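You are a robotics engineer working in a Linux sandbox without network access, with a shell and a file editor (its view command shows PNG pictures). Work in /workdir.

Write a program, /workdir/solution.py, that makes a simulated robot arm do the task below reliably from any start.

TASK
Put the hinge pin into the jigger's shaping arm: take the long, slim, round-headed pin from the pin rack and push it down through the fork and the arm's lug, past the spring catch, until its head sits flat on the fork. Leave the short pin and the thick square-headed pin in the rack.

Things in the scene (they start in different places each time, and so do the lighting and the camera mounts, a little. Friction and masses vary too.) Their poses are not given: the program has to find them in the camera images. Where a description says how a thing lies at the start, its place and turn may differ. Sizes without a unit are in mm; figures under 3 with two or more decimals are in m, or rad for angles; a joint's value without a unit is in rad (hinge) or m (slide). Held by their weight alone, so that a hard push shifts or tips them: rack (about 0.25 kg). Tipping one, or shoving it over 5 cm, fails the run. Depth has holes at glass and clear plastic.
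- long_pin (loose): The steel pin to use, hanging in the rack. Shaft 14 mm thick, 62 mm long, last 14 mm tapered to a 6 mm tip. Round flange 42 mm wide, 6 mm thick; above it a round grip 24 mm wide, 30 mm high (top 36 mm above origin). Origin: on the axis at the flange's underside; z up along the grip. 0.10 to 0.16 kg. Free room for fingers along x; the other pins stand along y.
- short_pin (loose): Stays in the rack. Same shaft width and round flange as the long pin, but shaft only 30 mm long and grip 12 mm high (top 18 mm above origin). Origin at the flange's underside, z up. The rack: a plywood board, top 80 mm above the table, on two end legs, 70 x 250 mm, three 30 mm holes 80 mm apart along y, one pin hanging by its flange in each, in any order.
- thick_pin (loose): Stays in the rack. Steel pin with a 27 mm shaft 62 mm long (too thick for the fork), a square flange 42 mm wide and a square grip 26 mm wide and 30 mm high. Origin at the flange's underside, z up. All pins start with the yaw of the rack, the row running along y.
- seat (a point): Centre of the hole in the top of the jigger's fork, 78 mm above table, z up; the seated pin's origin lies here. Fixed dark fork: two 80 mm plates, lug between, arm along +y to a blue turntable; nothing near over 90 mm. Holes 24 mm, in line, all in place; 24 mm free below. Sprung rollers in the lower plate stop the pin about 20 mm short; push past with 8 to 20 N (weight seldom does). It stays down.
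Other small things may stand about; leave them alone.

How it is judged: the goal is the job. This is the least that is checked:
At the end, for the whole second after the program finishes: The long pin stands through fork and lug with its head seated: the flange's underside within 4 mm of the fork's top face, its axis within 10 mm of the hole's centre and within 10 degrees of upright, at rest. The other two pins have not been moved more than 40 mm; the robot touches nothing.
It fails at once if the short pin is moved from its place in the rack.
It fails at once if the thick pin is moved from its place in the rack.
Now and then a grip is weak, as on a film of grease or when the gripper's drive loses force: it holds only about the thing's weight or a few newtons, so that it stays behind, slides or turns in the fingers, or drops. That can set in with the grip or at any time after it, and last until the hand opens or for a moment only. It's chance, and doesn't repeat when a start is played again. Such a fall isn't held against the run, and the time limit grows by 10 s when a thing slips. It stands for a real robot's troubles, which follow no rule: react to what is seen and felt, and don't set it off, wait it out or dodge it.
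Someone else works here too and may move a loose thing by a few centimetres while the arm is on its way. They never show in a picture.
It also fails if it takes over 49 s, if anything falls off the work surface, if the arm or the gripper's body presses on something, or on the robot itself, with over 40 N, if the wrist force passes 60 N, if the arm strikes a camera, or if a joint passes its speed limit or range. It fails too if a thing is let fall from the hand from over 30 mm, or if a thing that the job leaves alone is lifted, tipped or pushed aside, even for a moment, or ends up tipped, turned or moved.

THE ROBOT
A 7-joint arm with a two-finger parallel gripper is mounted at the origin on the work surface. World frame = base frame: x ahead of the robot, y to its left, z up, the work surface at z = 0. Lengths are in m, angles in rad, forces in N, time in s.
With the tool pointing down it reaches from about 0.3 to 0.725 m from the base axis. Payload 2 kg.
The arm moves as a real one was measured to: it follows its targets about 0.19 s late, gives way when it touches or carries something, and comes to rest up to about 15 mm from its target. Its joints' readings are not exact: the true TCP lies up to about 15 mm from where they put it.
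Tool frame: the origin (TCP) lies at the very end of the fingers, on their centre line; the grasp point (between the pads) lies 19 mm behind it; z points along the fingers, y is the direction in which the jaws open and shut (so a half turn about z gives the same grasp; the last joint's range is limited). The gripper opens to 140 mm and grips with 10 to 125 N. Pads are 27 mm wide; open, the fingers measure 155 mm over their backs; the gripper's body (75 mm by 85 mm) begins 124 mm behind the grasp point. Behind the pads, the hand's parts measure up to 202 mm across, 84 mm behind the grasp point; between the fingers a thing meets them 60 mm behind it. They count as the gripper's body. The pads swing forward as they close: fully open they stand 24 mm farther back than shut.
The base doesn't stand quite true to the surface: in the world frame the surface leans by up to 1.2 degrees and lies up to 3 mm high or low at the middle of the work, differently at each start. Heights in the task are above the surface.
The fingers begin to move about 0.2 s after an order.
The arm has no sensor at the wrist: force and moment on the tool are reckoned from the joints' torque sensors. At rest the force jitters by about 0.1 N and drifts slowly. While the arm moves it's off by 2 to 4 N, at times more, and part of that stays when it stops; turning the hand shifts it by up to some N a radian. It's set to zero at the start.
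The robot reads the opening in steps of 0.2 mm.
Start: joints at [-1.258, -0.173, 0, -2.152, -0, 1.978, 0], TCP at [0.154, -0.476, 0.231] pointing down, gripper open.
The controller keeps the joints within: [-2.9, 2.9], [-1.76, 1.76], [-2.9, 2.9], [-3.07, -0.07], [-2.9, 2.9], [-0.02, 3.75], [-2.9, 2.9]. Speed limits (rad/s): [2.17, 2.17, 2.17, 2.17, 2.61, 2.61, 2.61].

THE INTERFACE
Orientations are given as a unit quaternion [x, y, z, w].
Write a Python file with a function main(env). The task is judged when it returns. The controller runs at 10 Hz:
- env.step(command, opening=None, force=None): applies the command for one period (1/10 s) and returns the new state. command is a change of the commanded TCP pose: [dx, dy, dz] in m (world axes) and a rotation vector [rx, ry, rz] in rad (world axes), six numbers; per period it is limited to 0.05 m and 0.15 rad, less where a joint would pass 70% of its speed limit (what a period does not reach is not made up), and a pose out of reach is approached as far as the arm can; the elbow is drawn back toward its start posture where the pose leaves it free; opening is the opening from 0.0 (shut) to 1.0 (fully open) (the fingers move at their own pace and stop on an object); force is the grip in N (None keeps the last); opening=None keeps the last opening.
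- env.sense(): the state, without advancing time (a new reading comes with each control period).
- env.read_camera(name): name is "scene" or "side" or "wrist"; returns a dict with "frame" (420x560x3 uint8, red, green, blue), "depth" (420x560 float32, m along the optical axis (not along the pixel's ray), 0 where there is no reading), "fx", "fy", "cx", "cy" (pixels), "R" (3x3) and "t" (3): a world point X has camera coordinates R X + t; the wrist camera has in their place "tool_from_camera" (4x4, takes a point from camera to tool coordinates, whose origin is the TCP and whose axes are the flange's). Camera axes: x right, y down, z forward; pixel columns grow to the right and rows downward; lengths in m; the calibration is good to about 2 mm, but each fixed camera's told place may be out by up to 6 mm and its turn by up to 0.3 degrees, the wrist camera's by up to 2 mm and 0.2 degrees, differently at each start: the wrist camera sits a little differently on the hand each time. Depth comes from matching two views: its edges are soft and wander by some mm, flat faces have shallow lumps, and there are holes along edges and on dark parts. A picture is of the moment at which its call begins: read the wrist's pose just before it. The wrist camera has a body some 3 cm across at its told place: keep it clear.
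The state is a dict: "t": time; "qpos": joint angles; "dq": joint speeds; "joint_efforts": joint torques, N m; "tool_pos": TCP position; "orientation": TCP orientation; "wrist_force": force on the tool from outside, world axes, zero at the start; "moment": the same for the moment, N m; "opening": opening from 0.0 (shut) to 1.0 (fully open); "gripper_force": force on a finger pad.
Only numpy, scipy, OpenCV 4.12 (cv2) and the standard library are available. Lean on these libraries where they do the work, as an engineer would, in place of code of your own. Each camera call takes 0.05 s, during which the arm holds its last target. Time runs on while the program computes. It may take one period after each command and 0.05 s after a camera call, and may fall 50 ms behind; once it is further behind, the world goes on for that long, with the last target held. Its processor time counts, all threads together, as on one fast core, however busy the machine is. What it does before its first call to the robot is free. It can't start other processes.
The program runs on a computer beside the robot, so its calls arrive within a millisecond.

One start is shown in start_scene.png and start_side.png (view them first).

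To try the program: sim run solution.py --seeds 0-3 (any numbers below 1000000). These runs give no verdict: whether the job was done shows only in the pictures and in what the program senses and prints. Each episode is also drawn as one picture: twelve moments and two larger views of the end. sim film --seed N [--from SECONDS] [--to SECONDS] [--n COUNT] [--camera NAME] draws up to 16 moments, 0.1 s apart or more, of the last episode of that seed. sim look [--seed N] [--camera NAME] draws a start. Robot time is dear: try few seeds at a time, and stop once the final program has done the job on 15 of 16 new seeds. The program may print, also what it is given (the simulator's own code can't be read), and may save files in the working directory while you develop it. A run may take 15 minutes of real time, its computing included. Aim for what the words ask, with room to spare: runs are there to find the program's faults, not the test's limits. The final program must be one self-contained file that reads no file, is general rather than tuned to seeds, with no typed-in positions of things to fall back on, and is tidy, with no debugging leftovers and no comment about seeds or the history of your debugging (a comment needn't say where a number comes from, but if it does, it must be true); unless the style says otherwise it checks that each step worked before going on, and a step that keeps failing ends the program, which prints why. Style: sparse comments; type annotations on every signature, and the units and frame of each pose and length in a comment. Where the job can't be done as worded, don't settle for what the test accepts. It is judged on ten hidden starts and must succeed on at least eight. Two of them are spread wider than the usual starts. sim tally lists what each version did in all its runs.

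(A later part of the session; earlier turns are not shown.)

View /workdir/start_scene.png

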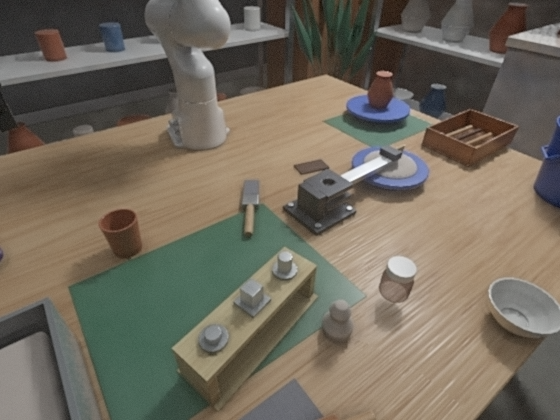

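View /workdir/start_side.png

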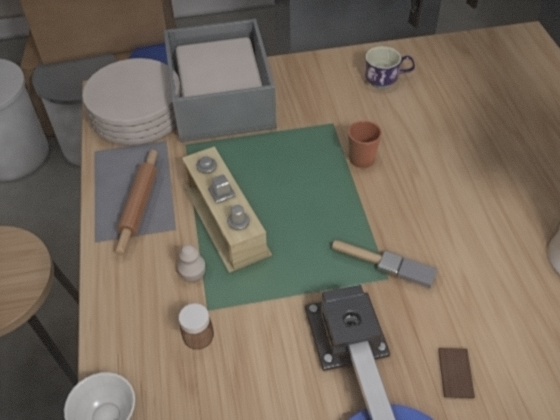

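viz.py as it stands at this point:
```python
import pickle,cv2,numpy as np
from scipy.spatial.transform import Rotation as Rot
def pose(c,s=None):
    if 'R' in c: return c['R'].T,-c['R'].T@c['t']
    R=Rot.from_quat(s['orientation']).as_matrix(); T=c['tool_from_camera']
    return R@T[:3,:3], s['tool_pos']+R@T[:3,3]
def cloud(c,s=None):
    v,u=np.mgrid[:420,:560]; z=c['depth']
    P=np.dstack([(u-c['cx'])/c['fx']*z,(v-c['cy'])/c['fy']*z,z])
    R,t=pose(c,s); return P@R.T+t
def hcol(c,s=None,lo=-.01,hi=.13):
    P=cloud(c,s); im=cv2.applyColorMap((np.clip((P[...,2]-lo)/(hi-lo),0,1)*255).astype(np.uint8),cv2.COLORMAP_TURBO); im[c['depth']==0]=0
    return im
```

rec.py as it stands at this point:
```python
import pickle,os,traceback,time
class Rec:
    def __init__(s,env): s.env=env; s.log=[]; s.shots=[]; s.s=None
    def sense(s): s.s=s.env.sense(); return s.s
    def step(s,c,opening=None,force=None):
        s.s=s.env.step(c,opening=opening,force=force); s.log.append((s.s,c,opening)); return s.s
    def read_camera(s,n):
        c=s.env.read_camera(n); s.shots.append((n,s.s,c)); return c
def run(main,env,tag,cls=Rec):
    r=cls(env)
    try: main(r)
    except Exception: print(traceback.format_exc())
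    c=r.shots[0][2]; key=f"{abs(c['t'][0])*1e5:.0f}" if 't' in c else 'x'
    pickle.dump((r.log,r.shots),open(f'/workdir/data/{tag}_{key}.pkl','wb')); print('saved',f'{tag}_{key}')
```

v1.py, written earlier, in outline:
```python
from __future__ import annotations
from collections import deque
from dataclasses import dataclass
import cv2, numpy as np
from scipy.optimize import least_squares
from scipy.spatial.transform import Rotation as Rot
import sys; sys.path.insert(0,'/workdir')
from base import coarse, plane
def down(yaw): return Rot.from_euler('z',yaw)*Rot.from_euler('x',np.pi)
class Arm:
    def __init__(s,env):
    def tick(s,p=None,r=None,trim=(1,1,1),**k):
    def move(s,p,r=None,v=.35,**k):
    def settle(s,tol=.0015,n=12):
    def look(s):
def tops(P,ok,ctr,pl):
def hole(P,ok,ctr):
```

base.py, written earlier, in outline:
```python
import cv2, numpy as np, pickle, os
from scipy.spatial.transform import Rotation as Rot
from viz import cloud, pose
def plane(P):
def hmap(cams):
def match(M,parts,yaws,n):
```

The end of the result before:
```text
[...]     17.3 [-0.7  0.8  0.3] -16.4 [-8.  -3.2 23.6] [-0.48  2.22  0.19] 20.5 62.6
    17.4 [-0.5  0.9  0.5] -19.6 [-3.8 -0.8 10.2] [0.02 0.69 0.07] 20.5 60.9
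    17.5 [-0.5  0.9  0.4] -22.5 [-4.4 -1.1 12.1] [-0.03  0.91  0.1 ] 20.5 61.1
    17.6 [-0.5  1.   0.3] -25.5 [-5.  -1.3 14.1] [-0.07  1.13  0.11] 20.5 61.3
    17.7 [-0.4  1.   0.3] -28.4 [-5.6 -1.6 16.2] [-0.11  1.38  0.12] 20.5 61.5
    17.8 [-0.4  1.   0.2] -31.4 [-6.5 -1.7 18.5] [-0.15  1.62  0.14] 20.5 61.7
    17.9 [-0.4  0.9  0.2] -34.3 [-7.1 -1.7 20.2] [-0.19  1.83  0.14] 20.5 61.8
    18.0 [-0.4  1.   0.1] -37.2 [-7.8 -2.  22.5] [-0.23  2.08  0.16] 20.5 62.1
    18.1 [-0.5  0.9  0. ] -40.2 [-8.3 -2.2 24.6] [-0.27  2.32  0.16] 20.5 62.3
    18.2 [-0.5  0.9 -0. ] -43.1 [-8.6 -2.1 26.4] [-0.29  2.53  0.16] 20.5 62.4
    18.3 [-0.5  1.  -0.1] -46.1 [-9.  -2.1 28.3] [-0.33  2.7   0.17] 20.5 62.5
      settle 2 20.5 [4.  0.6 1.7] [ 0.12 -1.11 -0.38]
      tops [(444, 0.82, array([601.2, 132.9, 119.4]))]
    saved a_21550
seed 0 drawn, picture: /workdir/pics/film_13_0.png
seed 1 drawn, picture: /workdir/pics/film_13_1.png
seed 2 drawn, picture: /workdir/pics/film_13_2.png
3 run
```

```bash
cd /workdir; python3 -c "
from viz import *
rows=[]
for k in ('23370','26320'):
    log,shots=pickle.load(open(f'data/a_{k}.pkl','rb'))
    w=[x for x in shots if x[0]=='wrist']
    sel=[w[i] for i in (2,3,5,6,8,9,10)]
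    rows.append(np.hstack([cv2.resize(c['frame'][150:310,180:320,::-1],None,fx=2,fy=2) for n,s,c in sel]))
    rows.append(np.hstack([cv2.resize(hcol(c,s,s['tool_pos'][2]-.03,s['tool_pos'][2]+.05)[150:310,180:320],None,fx=2,fy=2,interpolation=0) for n,s,c in sel]))
    print([(round(s['t'],1),round(s['opening']*140,1),round(s['gripper_force'],1),round(s['wrist_force'][2],1)) for s,_,_ in log if 5<s['t']<11.5])
cv2.imwrite('pics/h.png',np.vstack(rows))
"
```

View /workdir/pics/h.png

View /workdir/pics/film_13_1.png

```text
[(5.1, 56.8, 0.0, np.float64(-0.4)), (5.2, 55.9, 0.0, np.float64(1.2)), (5.3, 55.9, 0.0, np.float64(0.5)), (5.4, 55.9, 0.0, np.float64(0.4)), (5.5, 55.9, 0.0, np.float64(-0.4)), (5.6, 55.9, 0.0, np.float64(-1.5)), (5.7, 55.9, 0.0, np.float64(-1.2)), (5.8, 55.9, 0.0, np.float64(-1.0)), (5.9, 55.9, 0.0, np.float64(-0.8)), (6.0, 55.9, 0.0, np.float64(-0.8)), (6.1, 55.9, 0.0, np.float64(-1.3)), (6.2, 55.9, 0.0, np.float64(-1.7)), (6.3, 55.9, 0.0, np.float64(-2.2)), (6.4, 55.9, 0.0, np.float64(-1.6)), (6.5, 55.9, 0.0, np.float64(-1.0)), (6.6, 55.9, 0.0, np.float64(-1.1)), (6.7, 55.9, 0.0, np.float64(-0.8)), (6.8, 55.9, 0.0, np.float64(-1.3)), (6.9, 55.9, 0.0, np.float64(-0.8)), (7.0, 55.9, 0.0, np.float64(-1.5)), (7.1, 33.6, 0.0, np.float64(-1.2)), (7.2, 20.5, 60.2, np.float64(-2.2)), (7.3, 20.5, 60.2, np.float64(-3.0)), (7.4, 20.5, 60.4, np.float64(-1.3)), (7.5, 20.5, 60.4, np.float64(-1.4)), (7.7, 20.5, 60.4, np.float64(-2.0)), (7.8, 20.5, 60.4, np.float64(-3.7)), (7.9, 20.5, 60.4, np.float64(-3.3)), (8.0, 20.5, 60.3, np.float64(-3.5)), (8.1, 20.5, 60.3, np.float64(-3.5)), (8.2, 20.5, 60.3, np.float64(-3.4)), (8.3, 20.5, 60.3, np.float64(-2.6)), (8.4, 20.5, 60.3, np.float64(-2.6)), (8.5, 20.5, 60.3, np.float64(-2.2)), (8.6, 20.5, 60.3, np.float64(-1.0)), (8.7, 20.5, 60.3, np.float64(-1.4)), (8.8, 20.5, 60.3, np.float64(-2.6)), (8.9, 20.5, 60.3, np.float64(-1.7)), (9.0, 20.5, 60.3, np.float64(-2.9)), (9.1, 20.5, 60.3, np.float64(-2.0)), (9.2, 20.5, 60.3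, np.float64(-2.7)), (9.3, 20.5, 60.3, np.float64(-1.5)), (9.4, 20.5, 60.3, np.float64(-3.1)), (9.5, 20.5, 60.3, np.float64(-2.4)), (9.6, 20.5, 60.3, np.float64(-2.6)), (9.7, 20.5, 60.3, np.float64(-3.1)), (9.8, 20.5, 60.3, np.float64(-1.0)), (9.9, 20.5, 60.3, np.float64(0.1)), (10.0, 20.5, 60.3, np.float64(-3.0)), (10.1, 20.5, 60.3, np.float64(-3.2)), (10.2, 20.5, 60.3, np.float64(-3.4)), (10.3, 20.5, 60.3, np.float64(-1.5)), (10.4, 20.5, 60.3, np.float64(-2.3)), (10.5, 20.5, 60.3, np.float64(-2.9)), (10.6, 20.5, 60.3, np.float64(-1.8)), (10.7, 20.5, 60.3, np.float64(-0.8)), (10.9, 20.5, 60.3, np.float64(-0.4)), (11.0, 20.5, 60.3, np.float64(-1.7)), (11.1, 20.5, 60.3, np.float64(-1.8)), (11.2, 20.5, 60.3, np.float64(-3.1)), (11.3, 20.5, 60.3, np.float64(-2.2)), (11.4, 20.5, 60.3, np.float64(-2.0)), (11.5, 20.5, 60.3, np.float64(-4.0))]
[(5.0, 55.9, 0.0, np.float64(0.6)), (5.1, 55.9, 0.0, np.float64(1.2)), (5.2, 55.9, 0.0, np.float64(1.3)), (5.3, 55.9, 0.0, np.float64(1.4)), (5.4, 55.9, 0.0, np.float64(1.8)), (5.5, 55.9, 0.0, np.float64(1.2)), (5.6, 55.9, 0.0, np.float64(1.1)), (5.8, 55.9, 0.0, np.float64(1.4)), (5.9, 55.9, 0.0, np.float64(0.9)), (6.0, 33.6, 0.0, np.float64(1.0)), (6.1, 20.7, 60.0, np.float64(0.2)), (6.2, 20.7, 60.0, np.float64(-0.8)), (6.3, 20.7, 60.2, np.float64(0.3)), (6.4, 20.7, 60.1, np.float64(-0.3)), (6.5, 23.0, 16.7, np.float64(-1.0)), (6.6, 23.0, 15.4, np.float64(-1.0)), (6.7, 23.0, 15.4, np.float64(-1.7)), (6.8, 23.0, 15.4, np.float64(-3.7)), (6.9, 23.0, 15.4, np.float64(-1.7)), (7.0, 23.0, 15.4, np.float64(-3.7)), (7.1, 23.0, 15.4, np.float64(-1.3)), (7.2, 23.0, 15.4, np.float64(-1.7)), (7.3, 23.0, 15.4, np.float64(-0.0)), (7.4, 23.0, 15.4, np.float64(-2.3)), (7.6, 23.0, 15.4, np.float64(-0.4)), (7.7, 23.0, 15.4, np.float64(-1.6)), (7.8, 23.0, 15.4, np.float64(-0.8)), (7.9, 23.0, 15.4, np.float64(-1.8)), (8.0, 23.0, 15.4, np.float64(0.2)), (8.1, 23.0, 15.4, np.float64(-0.5)), (8.2, 23.0, 15.4, np.float64(-1.6)), (8.3, 23.0, 15.4, np.float64(0.4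)), (8.4, 23.0, 15.4, np.float64(-2.2)), (8.5, 23.0, 15.4, np.float64(-0.3)), (8.6, 23.0, 15.4, np.float64(-0.7)), (8.7, 23.0, 15.4, np.float64(-1.5)), (8.8, 23.0, 15.4, np.float64(-0.9)), (8.9, 23.0, 15.4, np.float64(-0.6)), (9.0, 23.0, 15.4, np.float64(-2.5)), (9.1, 23.0, 15.4, np.float64(-2.0)), (9.2, 23.0, 15.4, np.float64(-0.2)), (9.3, 23.0, 15.4, np.float64(-1.4)), (9.4, 23.0, 15.4, np.float64(-1.6)), (9.5, 23.0, 15.4, np.float64(-1.1)), (9.6, 23.0, 15.4, np.float64(-0.6)), (9.7, 23.0, 15.4, np.float64(0.6)), (9.8, 23.0, 15.4, np.float64(-0.9)), (9.9, 23.0, 15.4, np.float64(-1.8)), (10.0, 23.0, 15.4, np.float64(-0.4)), (10.1, 23.0, 15.4, np.float64(-0.6)), (10.2, 23.0, 15.4, np.float64(-2.8)), (10.3, 23.0, 15.4, np.float64(-1.6)), (10.4, 23.0, 15.4, np.float64(-0.5)), (10.6, 23.0, 15.4, np.float64(-1.4)), (10.7, 23.0, 15.4, np.float64(-1.1)), (10.8, 23.0, 15.4, np.float64(-1.2)), (10.9, 23.0, 15.4, np.float64(-2.6)), (11.0, 23.0, 15.4, np.float64(-2.3)), (11.1, 23.0, 15.4, np.float64(-2.9)), (11.2, 23.0, 15.4, np.float64(-2.0)), (11.3, 23.0, 15.4, np.float64(-1.4)), (11.4, 23.0, 15.4, np.float64(-1.5))]
```

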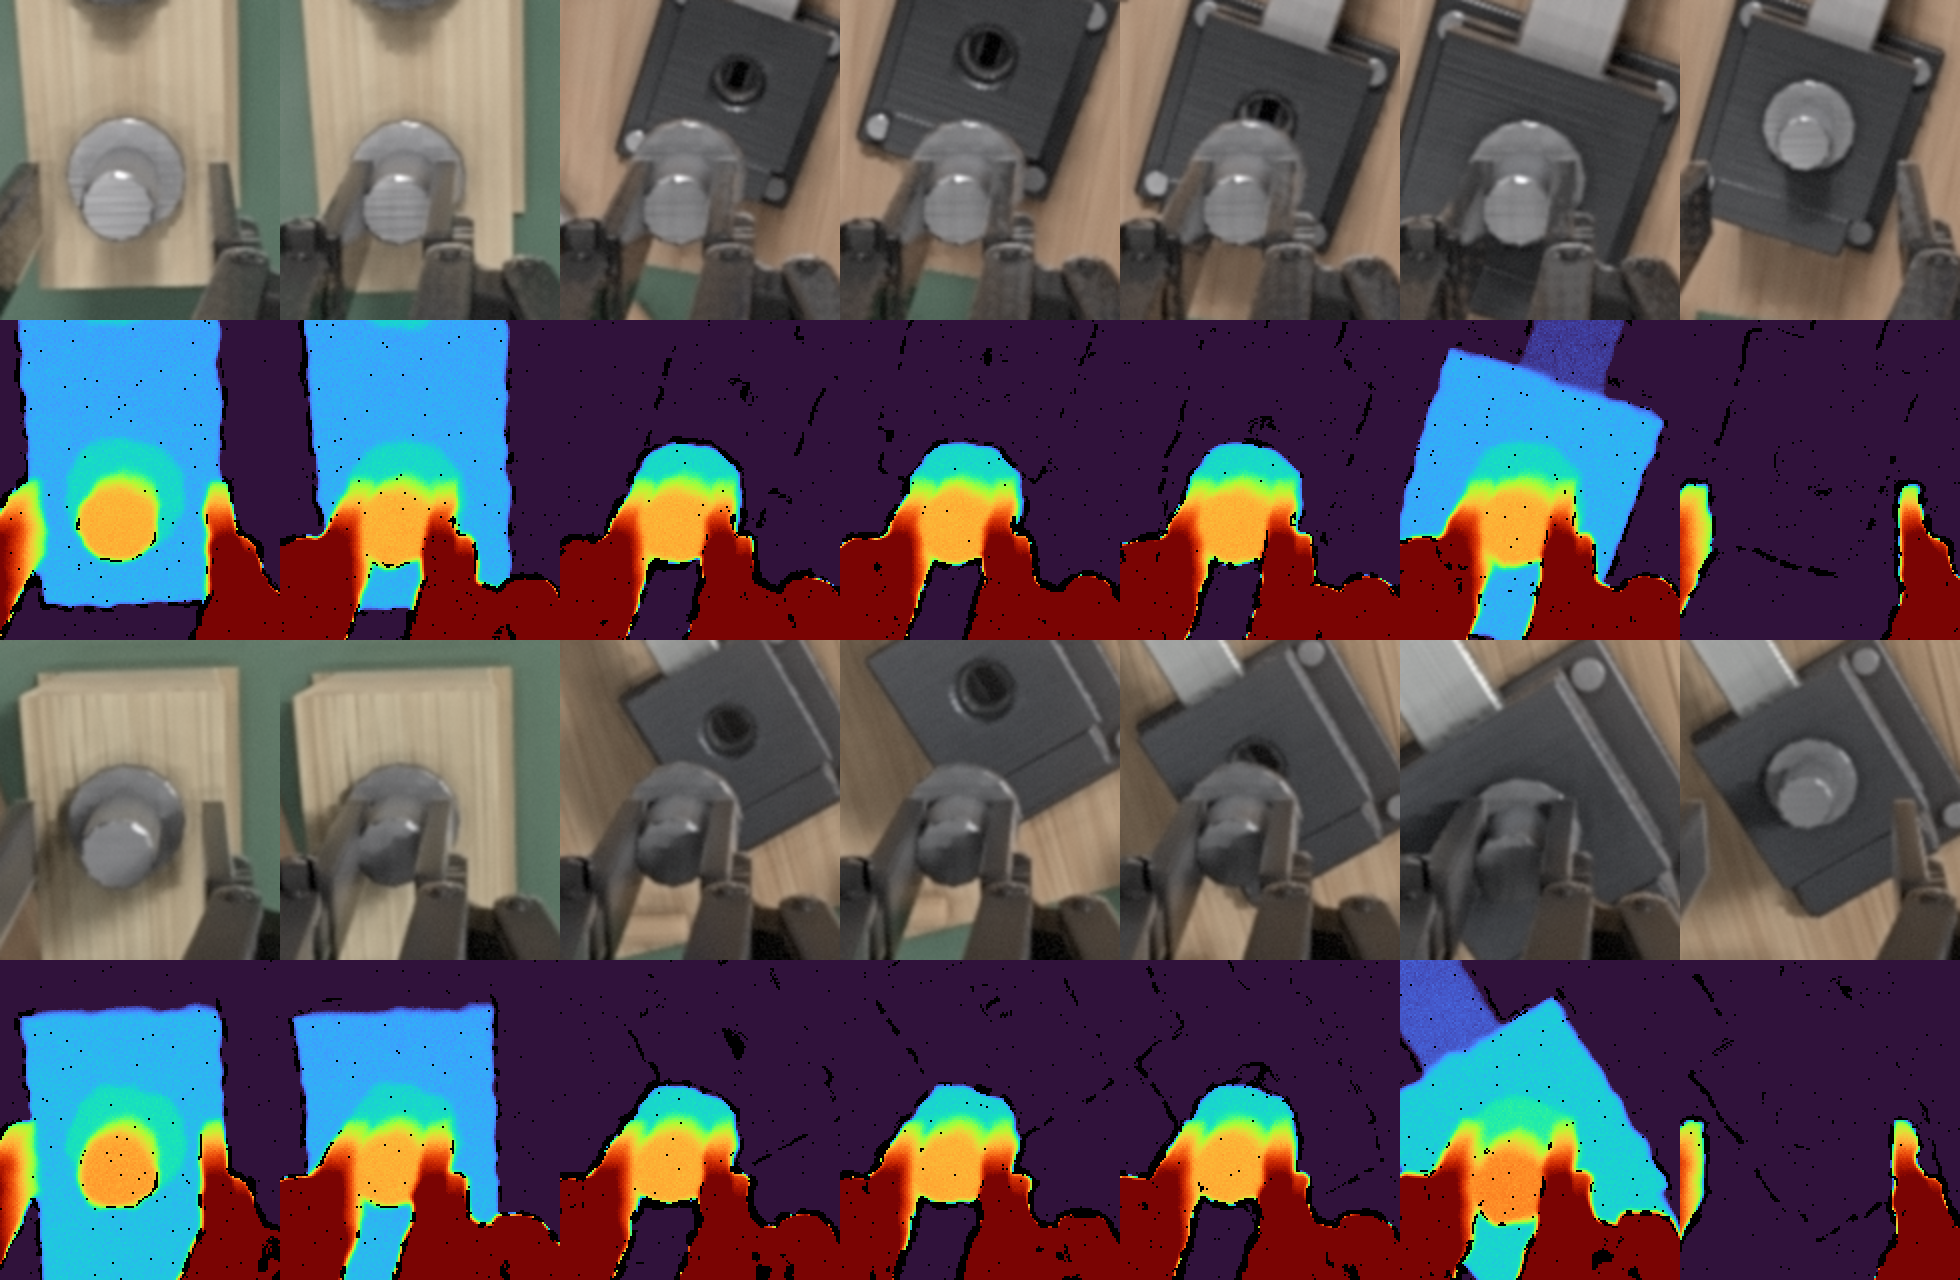

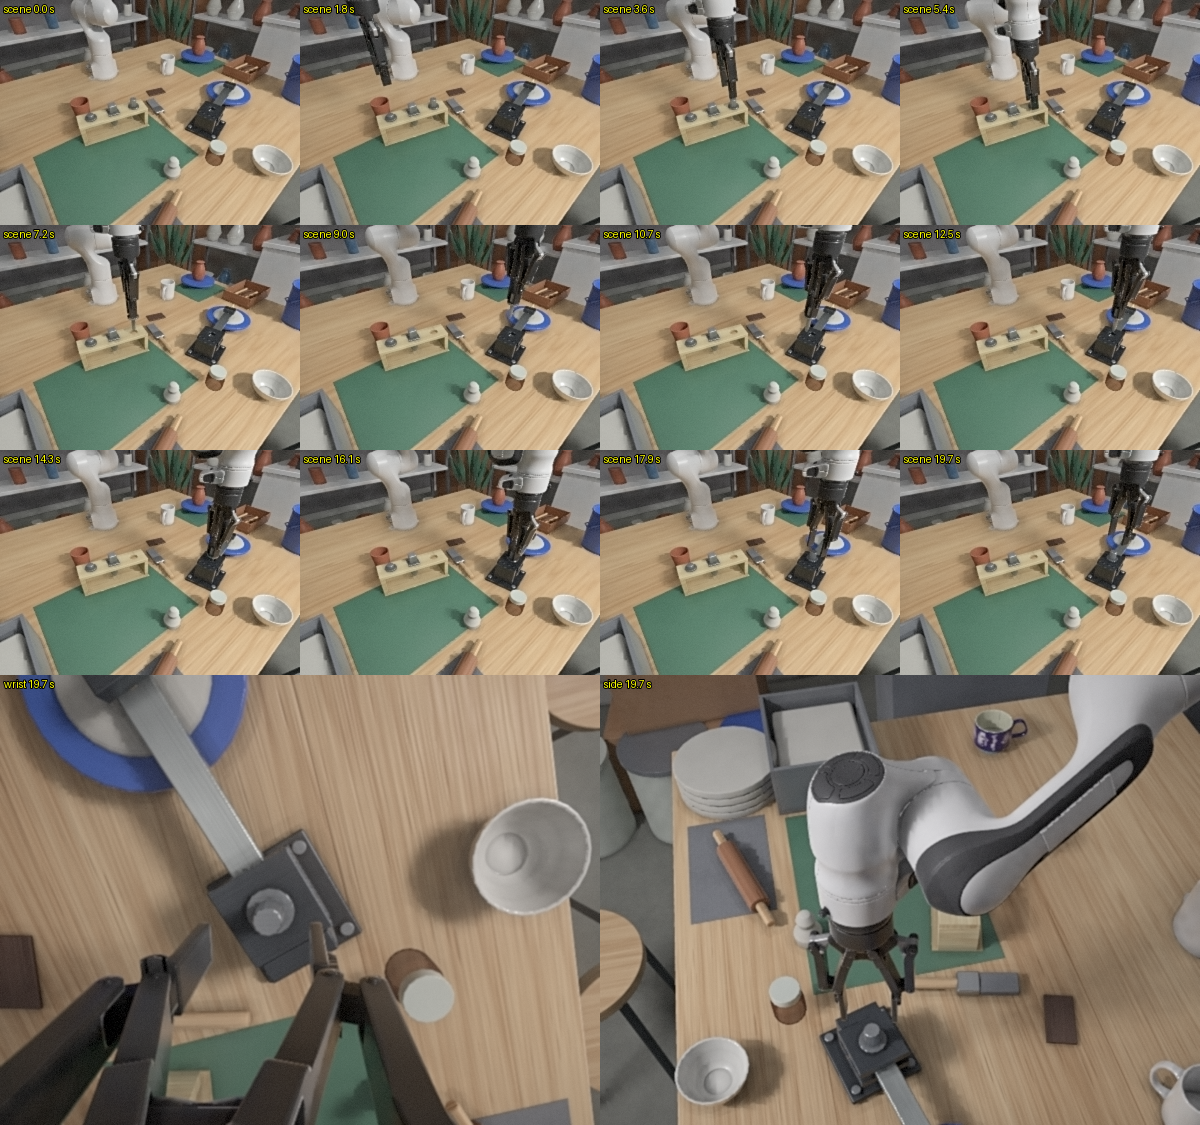

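```bash
cd /workdir; cat > d2.py <<'E'
import sys; sys.path.insert(0,'/workdir')
import rec
from v1 import *
def go(env):
    a=Arm(env); rack,fork,pl=coarse([env.read_camera('scene'),env.read_camera('side')])
    R=down(rack[2]-np.pi/2); Z=lambda xy:xy@pl[:2]+pl[2]
    a.move(np.r_[rack[1],Z(rack[1])+.2]+R.apply([.025,0,0]),R,v=.45,opening=.55); a.settle(.005,4)
    T=[t for t in tops(*a.look(),rack[1],pl) if 300<t[0]<900]; top=min(T,key=lambda t:t[0])[2]
    a.move(top+.025*UP); a.settle(.003,4)
    top=min(tops(*a.look(),top[:2],pl),key=lambda t:np.linalg.norm(t[2]-top))[2]
    a.move(top-.025*UP,v=.1,opening=.4); a.settle(.002,4)
    for i in range(5): a.tick(trim=(0,0,0),opening=0.,force=60.)
    a.move(a.ref_p+.125*UP,v=.2)
    seat=np.r_[fork[1],Z(fork[1])+.078]
    p0=a.ref_p; p1=seat+.135*UP; y=rack[1][1]+.125+np.random.default_rng(int(top[0]*1e5)).uniform(-.02,.08)
    n=int(15*np.linalg.norm(p1-p0)/.3); pd=None
    for i in range(1,n+1):
        u=i/n;u=u*u*(3-2*u); p=p0+u*(p1-p0)
        if p[1]>y and pd is None: pd=p
        a.tick(p,opening=0. if pd is None else .4)
    a.move(pd+.04*UP,opening=1.); 
    for k in range(4):
        for i in range(6): a.tick()
        a.look()
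    env.read_camera('scene'); env.read_camera('side')
def main(env): rec.run(go,env,'drop')
E
sim run d2.py --seeds 3-8 | grep -v -e settle -e tops; python3 -c "
from viz import *
import glob
rows=[]
for f in sorted(glob.glob('data/drop_*')):
    log,shots=pickle.load(open(f,'rb')); print(f)
    im=[shots[i][2]['frame'][...,::-1] for i in (-6,-4,-3)]+[hcol(shots[-3][2],shots[-3][1],0,.09),shots[-1][2]['frame'][...,::-1]]
    rows.append(np.hstack(im))
cv2.imwrite('pics/h.png',cv2.resize(np.vstack(rows),None,fx=.72,fy=.72,interpolation=cv2.INTER_AREA))
"
```

View /workdir/pics/h.png

```text
seed 3: ran (12.41 s, 0.31 s of it while the program computed)
  peaks (forces smoothed over 0.04 s; joint_speed as a share of its limit): {'wrist_N': 5.36, 'joint_speed': 0.45}
  printed:
    saved drop_22771
seed 4: ran (13.09 s, 0.29 s of it while the program computed)
  peaks (forces smoothed over 0.04 s; joint_speed as a share of its limit): {'wrist_N': 4.35, 'joint_speed': 0.5}
  printed:
    saved drop_22950
seed 5: ran (13.52 s, 0.33 s of it while the program computed)
  peaks (forces smoothed over 0.04 s; joint_speed as a share of its limit): {'wrist_N': 4.23, 'joint_speed': 0.42}
  printed:
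    saved drop_25354
seed 6: ran (13.4 s, 0.3 s of it while the program computed)
  peaks (forces smoothed over 0.04 s; joint_speed as a share of its limit): {'wrist_N': 4.42, 'joint_speed': 0.45}
  printed:
    saved drop_25685
seed 7: ran (13.3 s, 0.3 s of it while the program computed)
  peaks (forces smoothed over 0.04 s; joint_speed as a share of its limit): {'wrist_N': 4.05, 'joint_speed': 0.42}
  printed:
    saved drop_25062
seed 8: ran (13.19 s, 0.29 s of it while the program computed)
  peaks (forces smoothed over 0.04 s; joint_speed as a share of its limit): {'wrist_N': 4.52, 'joint_speed': 0.51}
  printed:
    saved drop_19466
seed 3 drawn, picture: /workdir/pics/film_19_3.png
seed 4 drawn, picture: /workdir/pics/film_19_4.png
seed 5 drawn, picture: /workdir/pics/film_19_5.png
seed 6 drawn, picture: /workdir/pics/film_19_6.png
seed 7 drawn, picture: /workdir/pics/film_19_7.png
seed 8 drawn, picture: /workdir/pics/film_19_8.png
6 run
data/drop_19466.pkl
data/drop_22771.pkl
data/drop_22950.pkl
data/drop_25062.pkl
data/drop_25354.pkl
data/drop_25685.pkl
```

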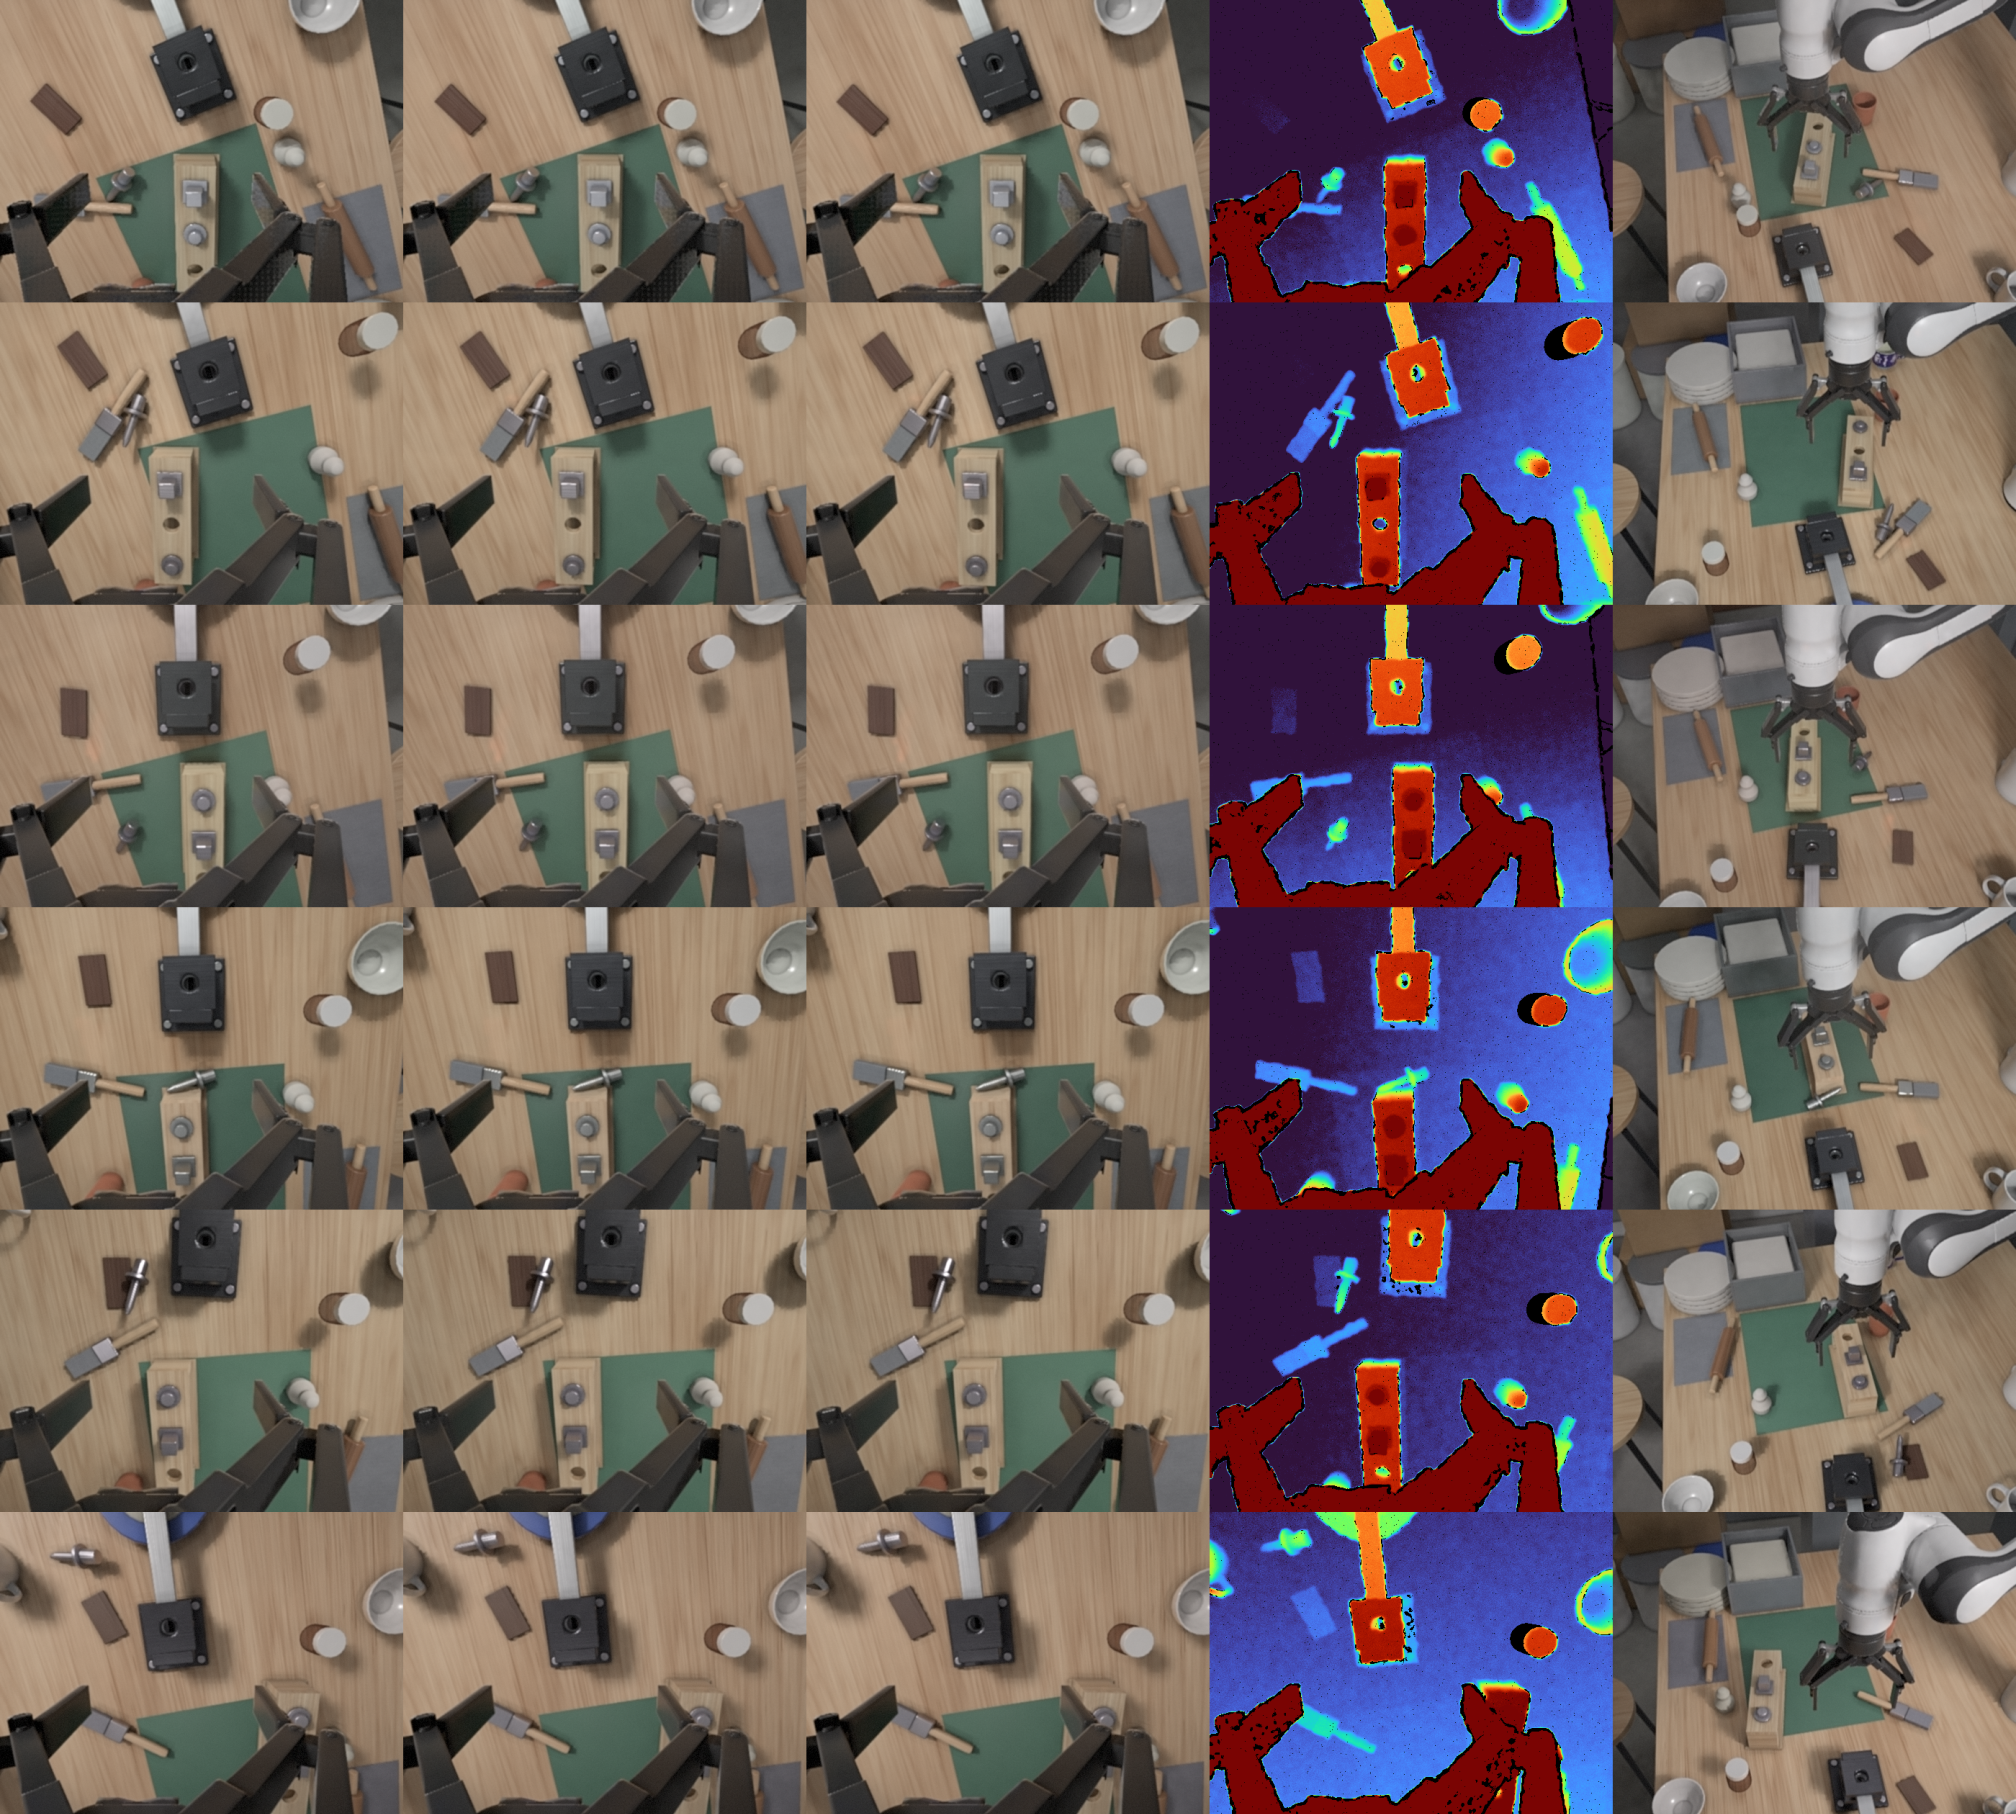

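```bash
cd /workdir; cat > k.py <<'E'
from base import *
import glob
DH=[(0,.333,0),(0,0,-1),(0,.316,1),(.0825,0,1),(-.0825,.384,-1),(0,0,1),(.088,0,1)]
def fk(q):
    T=np.eye(4)
    for (a,d,al),t in zip(DH,q):
        al*=np.pi/2; ca,sa,c,s=np.cos(al),np.sin(al),np.cos(t),np.sin(t)
        T=T@np.array([[c,-s,0,a],[s*ca,c*ca,-sa,-sa*d],[s*sa,c*sa,ca,ca*d],[0,0,0,1]])
    return T
for f in sorted(glob.glob('data/a_*')+glob.glob('data/drop_*')):
    log,shots=pickle.load(open(f,'rb'))
    s=log[50][0]; T=fk(s['qpos']); print(f,np.round(T[:3,:3].T@(s['tool_pos']-T[:3,3]),4),np.round(Rot.from_matrix(T[:3,:3].T@Rot.from_quat(s['orientation']).as_matrix()).as_rotvec(),3))
    for n,s,c in shots[:5]+shots[-4:-3]:
        p=plane(cloud(c,s)[c['depth']>0]); print('   ',n,np.round(np.degrees(p[:2]),2),round(1e3*(p@[.5,-.1,1]),1),np.round(s['tool_pos'],2))
E
python3 k.py
```

```text
data/a_21550.pkl [-0.     -0.      0.3509] [ 0. -0.  0.]
    scene [0.23 1.01] -3.5 [ 0.15 -0.48  0.23]
    side [0.44 0.86] -5.2 [ 0.15 -0.48  0.23]
    wrist [ 0.55 -0.82] -0.5 [ 0.54 -0.22  0.19]
    wrist [ 0.41 -0.78] -2.5 [ 0.55 -0.29  0.14]
    wrist [ 0.41 -0.7 ] -2.3 [ 0.55 -0.29  0.09]
    side [0.48 0.74] -4.7 [0.61 0.13 0.17]
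data/a_23370.pkl [-0.     -0.      0.3509] [ 0. -0.  0.]
    scene [-0.27  0.72] 11.7 [ 0.15 -0.48  0.23]
    side [-0.25  0.8 ] -1.0 [ 0.15 -0.48  0.23]
    wrist [ 0.05 -1.1 ] 0.1 [ 0.53 -0.24  0.2 ]
    wrist [-0.08 -1.02] -1.5 [ 0.53 -0.31  0.15]
    wrist [-0.06 -0.93] -1.0 [ 0.54 -0.31  0.09]
    side [-0.33  0.66] -0.5 [0.44 0.11 0.17]
data/a_26320.pkl [-0.      0.      0.3509] [ 0. -0. -0.]
    scene [-0.92  0.01] -3.0 [ 0.15 -0.48  0.23]
    side [-1.22 -0.15] 6.0 [ 0.15 -0.48  0.23]
    wrist [-0.91 -1.56] -1.1 [ 0.42 -0.21  0.2 ]
    wrist [-0.61 -1.48] 1.6 [ 0.45 -0.12  0.14]
    wrist [-0.48 -1.38] 1.9 [ 0.45 -0.12  0.09]
    side [-1.22 -0.16] 5.9 [0.65 0.11 0.16]
data/drop_19466.pkl [-0.     -0.      0.3509] [ 0. -0.  0.]
    scene [-0.24 -0.39] -4.2 [ 0.15 -0.48  0.23]
    side [-0.49 -0.4 ] 6.7 [ 0.15 -0.48  0.23]
    wrist [-0.02 -1.75] -2.3 [ 0.55 -0.19  0.2 ]
    wrist [-0.13 -1.68] -3.5 [ 0.52 -0.26  0.14]
    wrist [ 0.46 -1.7 ] 1.2 [ 0.6  -0.02  0.25]
    wrist [ 0.43 -1.71] 1.3 [ 0.6  -0.02  0.25]
data/drop_22771.pkl [-0.     -0.      0.3509] [ 0. -0. -0.]
    scene [1.12 0.13] -3.7 [ 0.15 -0.48  0.23]
    side [ 1.07 -0.05] -3.4 [ 0.15 -0.48  0.23]
    wrist [ 1.15 -1.14] -1.4 [ 0.41 -0.19  0.19]
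    wrist [ 1.33 -1.07] -1.2 [ 0.42 -0.18  0.14]
    wrist [ 1.67 -1.2 ] 2.3 [ 0.49 -0.04  0.25]
    wrist [ 1.66 -1.19] 2.2 [ 0.49 -0.04  0.25]
data/drop_22950.pkl [-0.     -0.      0.3509] [ 0. -0.  0.]
    scene [-0.81 -0.26] 5.7 [ 0.15 -0.48  0.23]
    side [-0.8  -0.09] 0.7 [ 0.15 -0.48  0.23]
    wrist [-0.45 -1.86] -2.4 [ 0.55 -0.21  0.2 ]
    wrist [-0.54 -1.77] -3.3 [ 0.54 -0.27  0.14]
    wrist [ 0.   -1.76] 1.7 [ 0.58 -0.02  0.26]
    wrist [ 0.   -1.78] 1.7 [ 0.58 -0.02  0.26]
data/drop_25062.pkl [-0.     -0.      0.3509] [ 0. -0. -0.]
    scene [0.37 0.88] 4.0 [ 0.15 -0.48  0.23]
    side [0.51 0.88] -2.4 [ 0.15 -0.48  0.23]
    wrist [ 0.77 -0.75] -1.1 [ 0.5  -0.21  0.2 ]
    wrist [ 0.66 -0.74] -2.8 [ 0.51 -0.28  0.14]
    wrist [ 1.36 -0.63] 4.3 [0.54 0.02 0.26]
    wrist [ 1.36 -0.63] 4.3 [0.54 0.02 0.26]
data/drop_25354.pkl [-0.     -0.      0.3509] [ 0. -0.  0.]
    scene [-0.19  0.79] 0.3 [ 0.15 -0.48  0.23]
    side [-0.09  1.03] 1.3 [ 0.15 -0.48  0.23]
    wrist [ 0.13 -0.52] -1.8 [ 0.43 -0.18  0.2 ]
    wrist [ 0.15 -0.39] -3.3 [ 0.44 -0.25  0.14]
    wrist [ 0.7  -0.46] 2.0 [ 0.49 -0.01  0.25]
    wrist [ 0.7  -0.46] 2.0 [ 0.49 -0.01  0.26]
data/drop_25685.pkl [-0.     -0.      0.3509] [ 0. -0.  0.]
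    scene [-0.69  0.11] 3.4 [ 0.15 -0.48  0.23]
    side [-0.69  0.12] 7.3 [ 0.15 -0.48  0.23]
    wrist [-0.39 -1.57] 4.9 [ 0.67 -0.15  0.2 ]
    wrist [-0.59 -1.59] 3.5 [ 0.66 -0.22  0.15]
    wrist [ 0.05 -1.13] 11.7 [0.52 0.09 0.26]
    wrist [ 0.07 -1.14] 11.7 [0.53 0.09 0.26]
```

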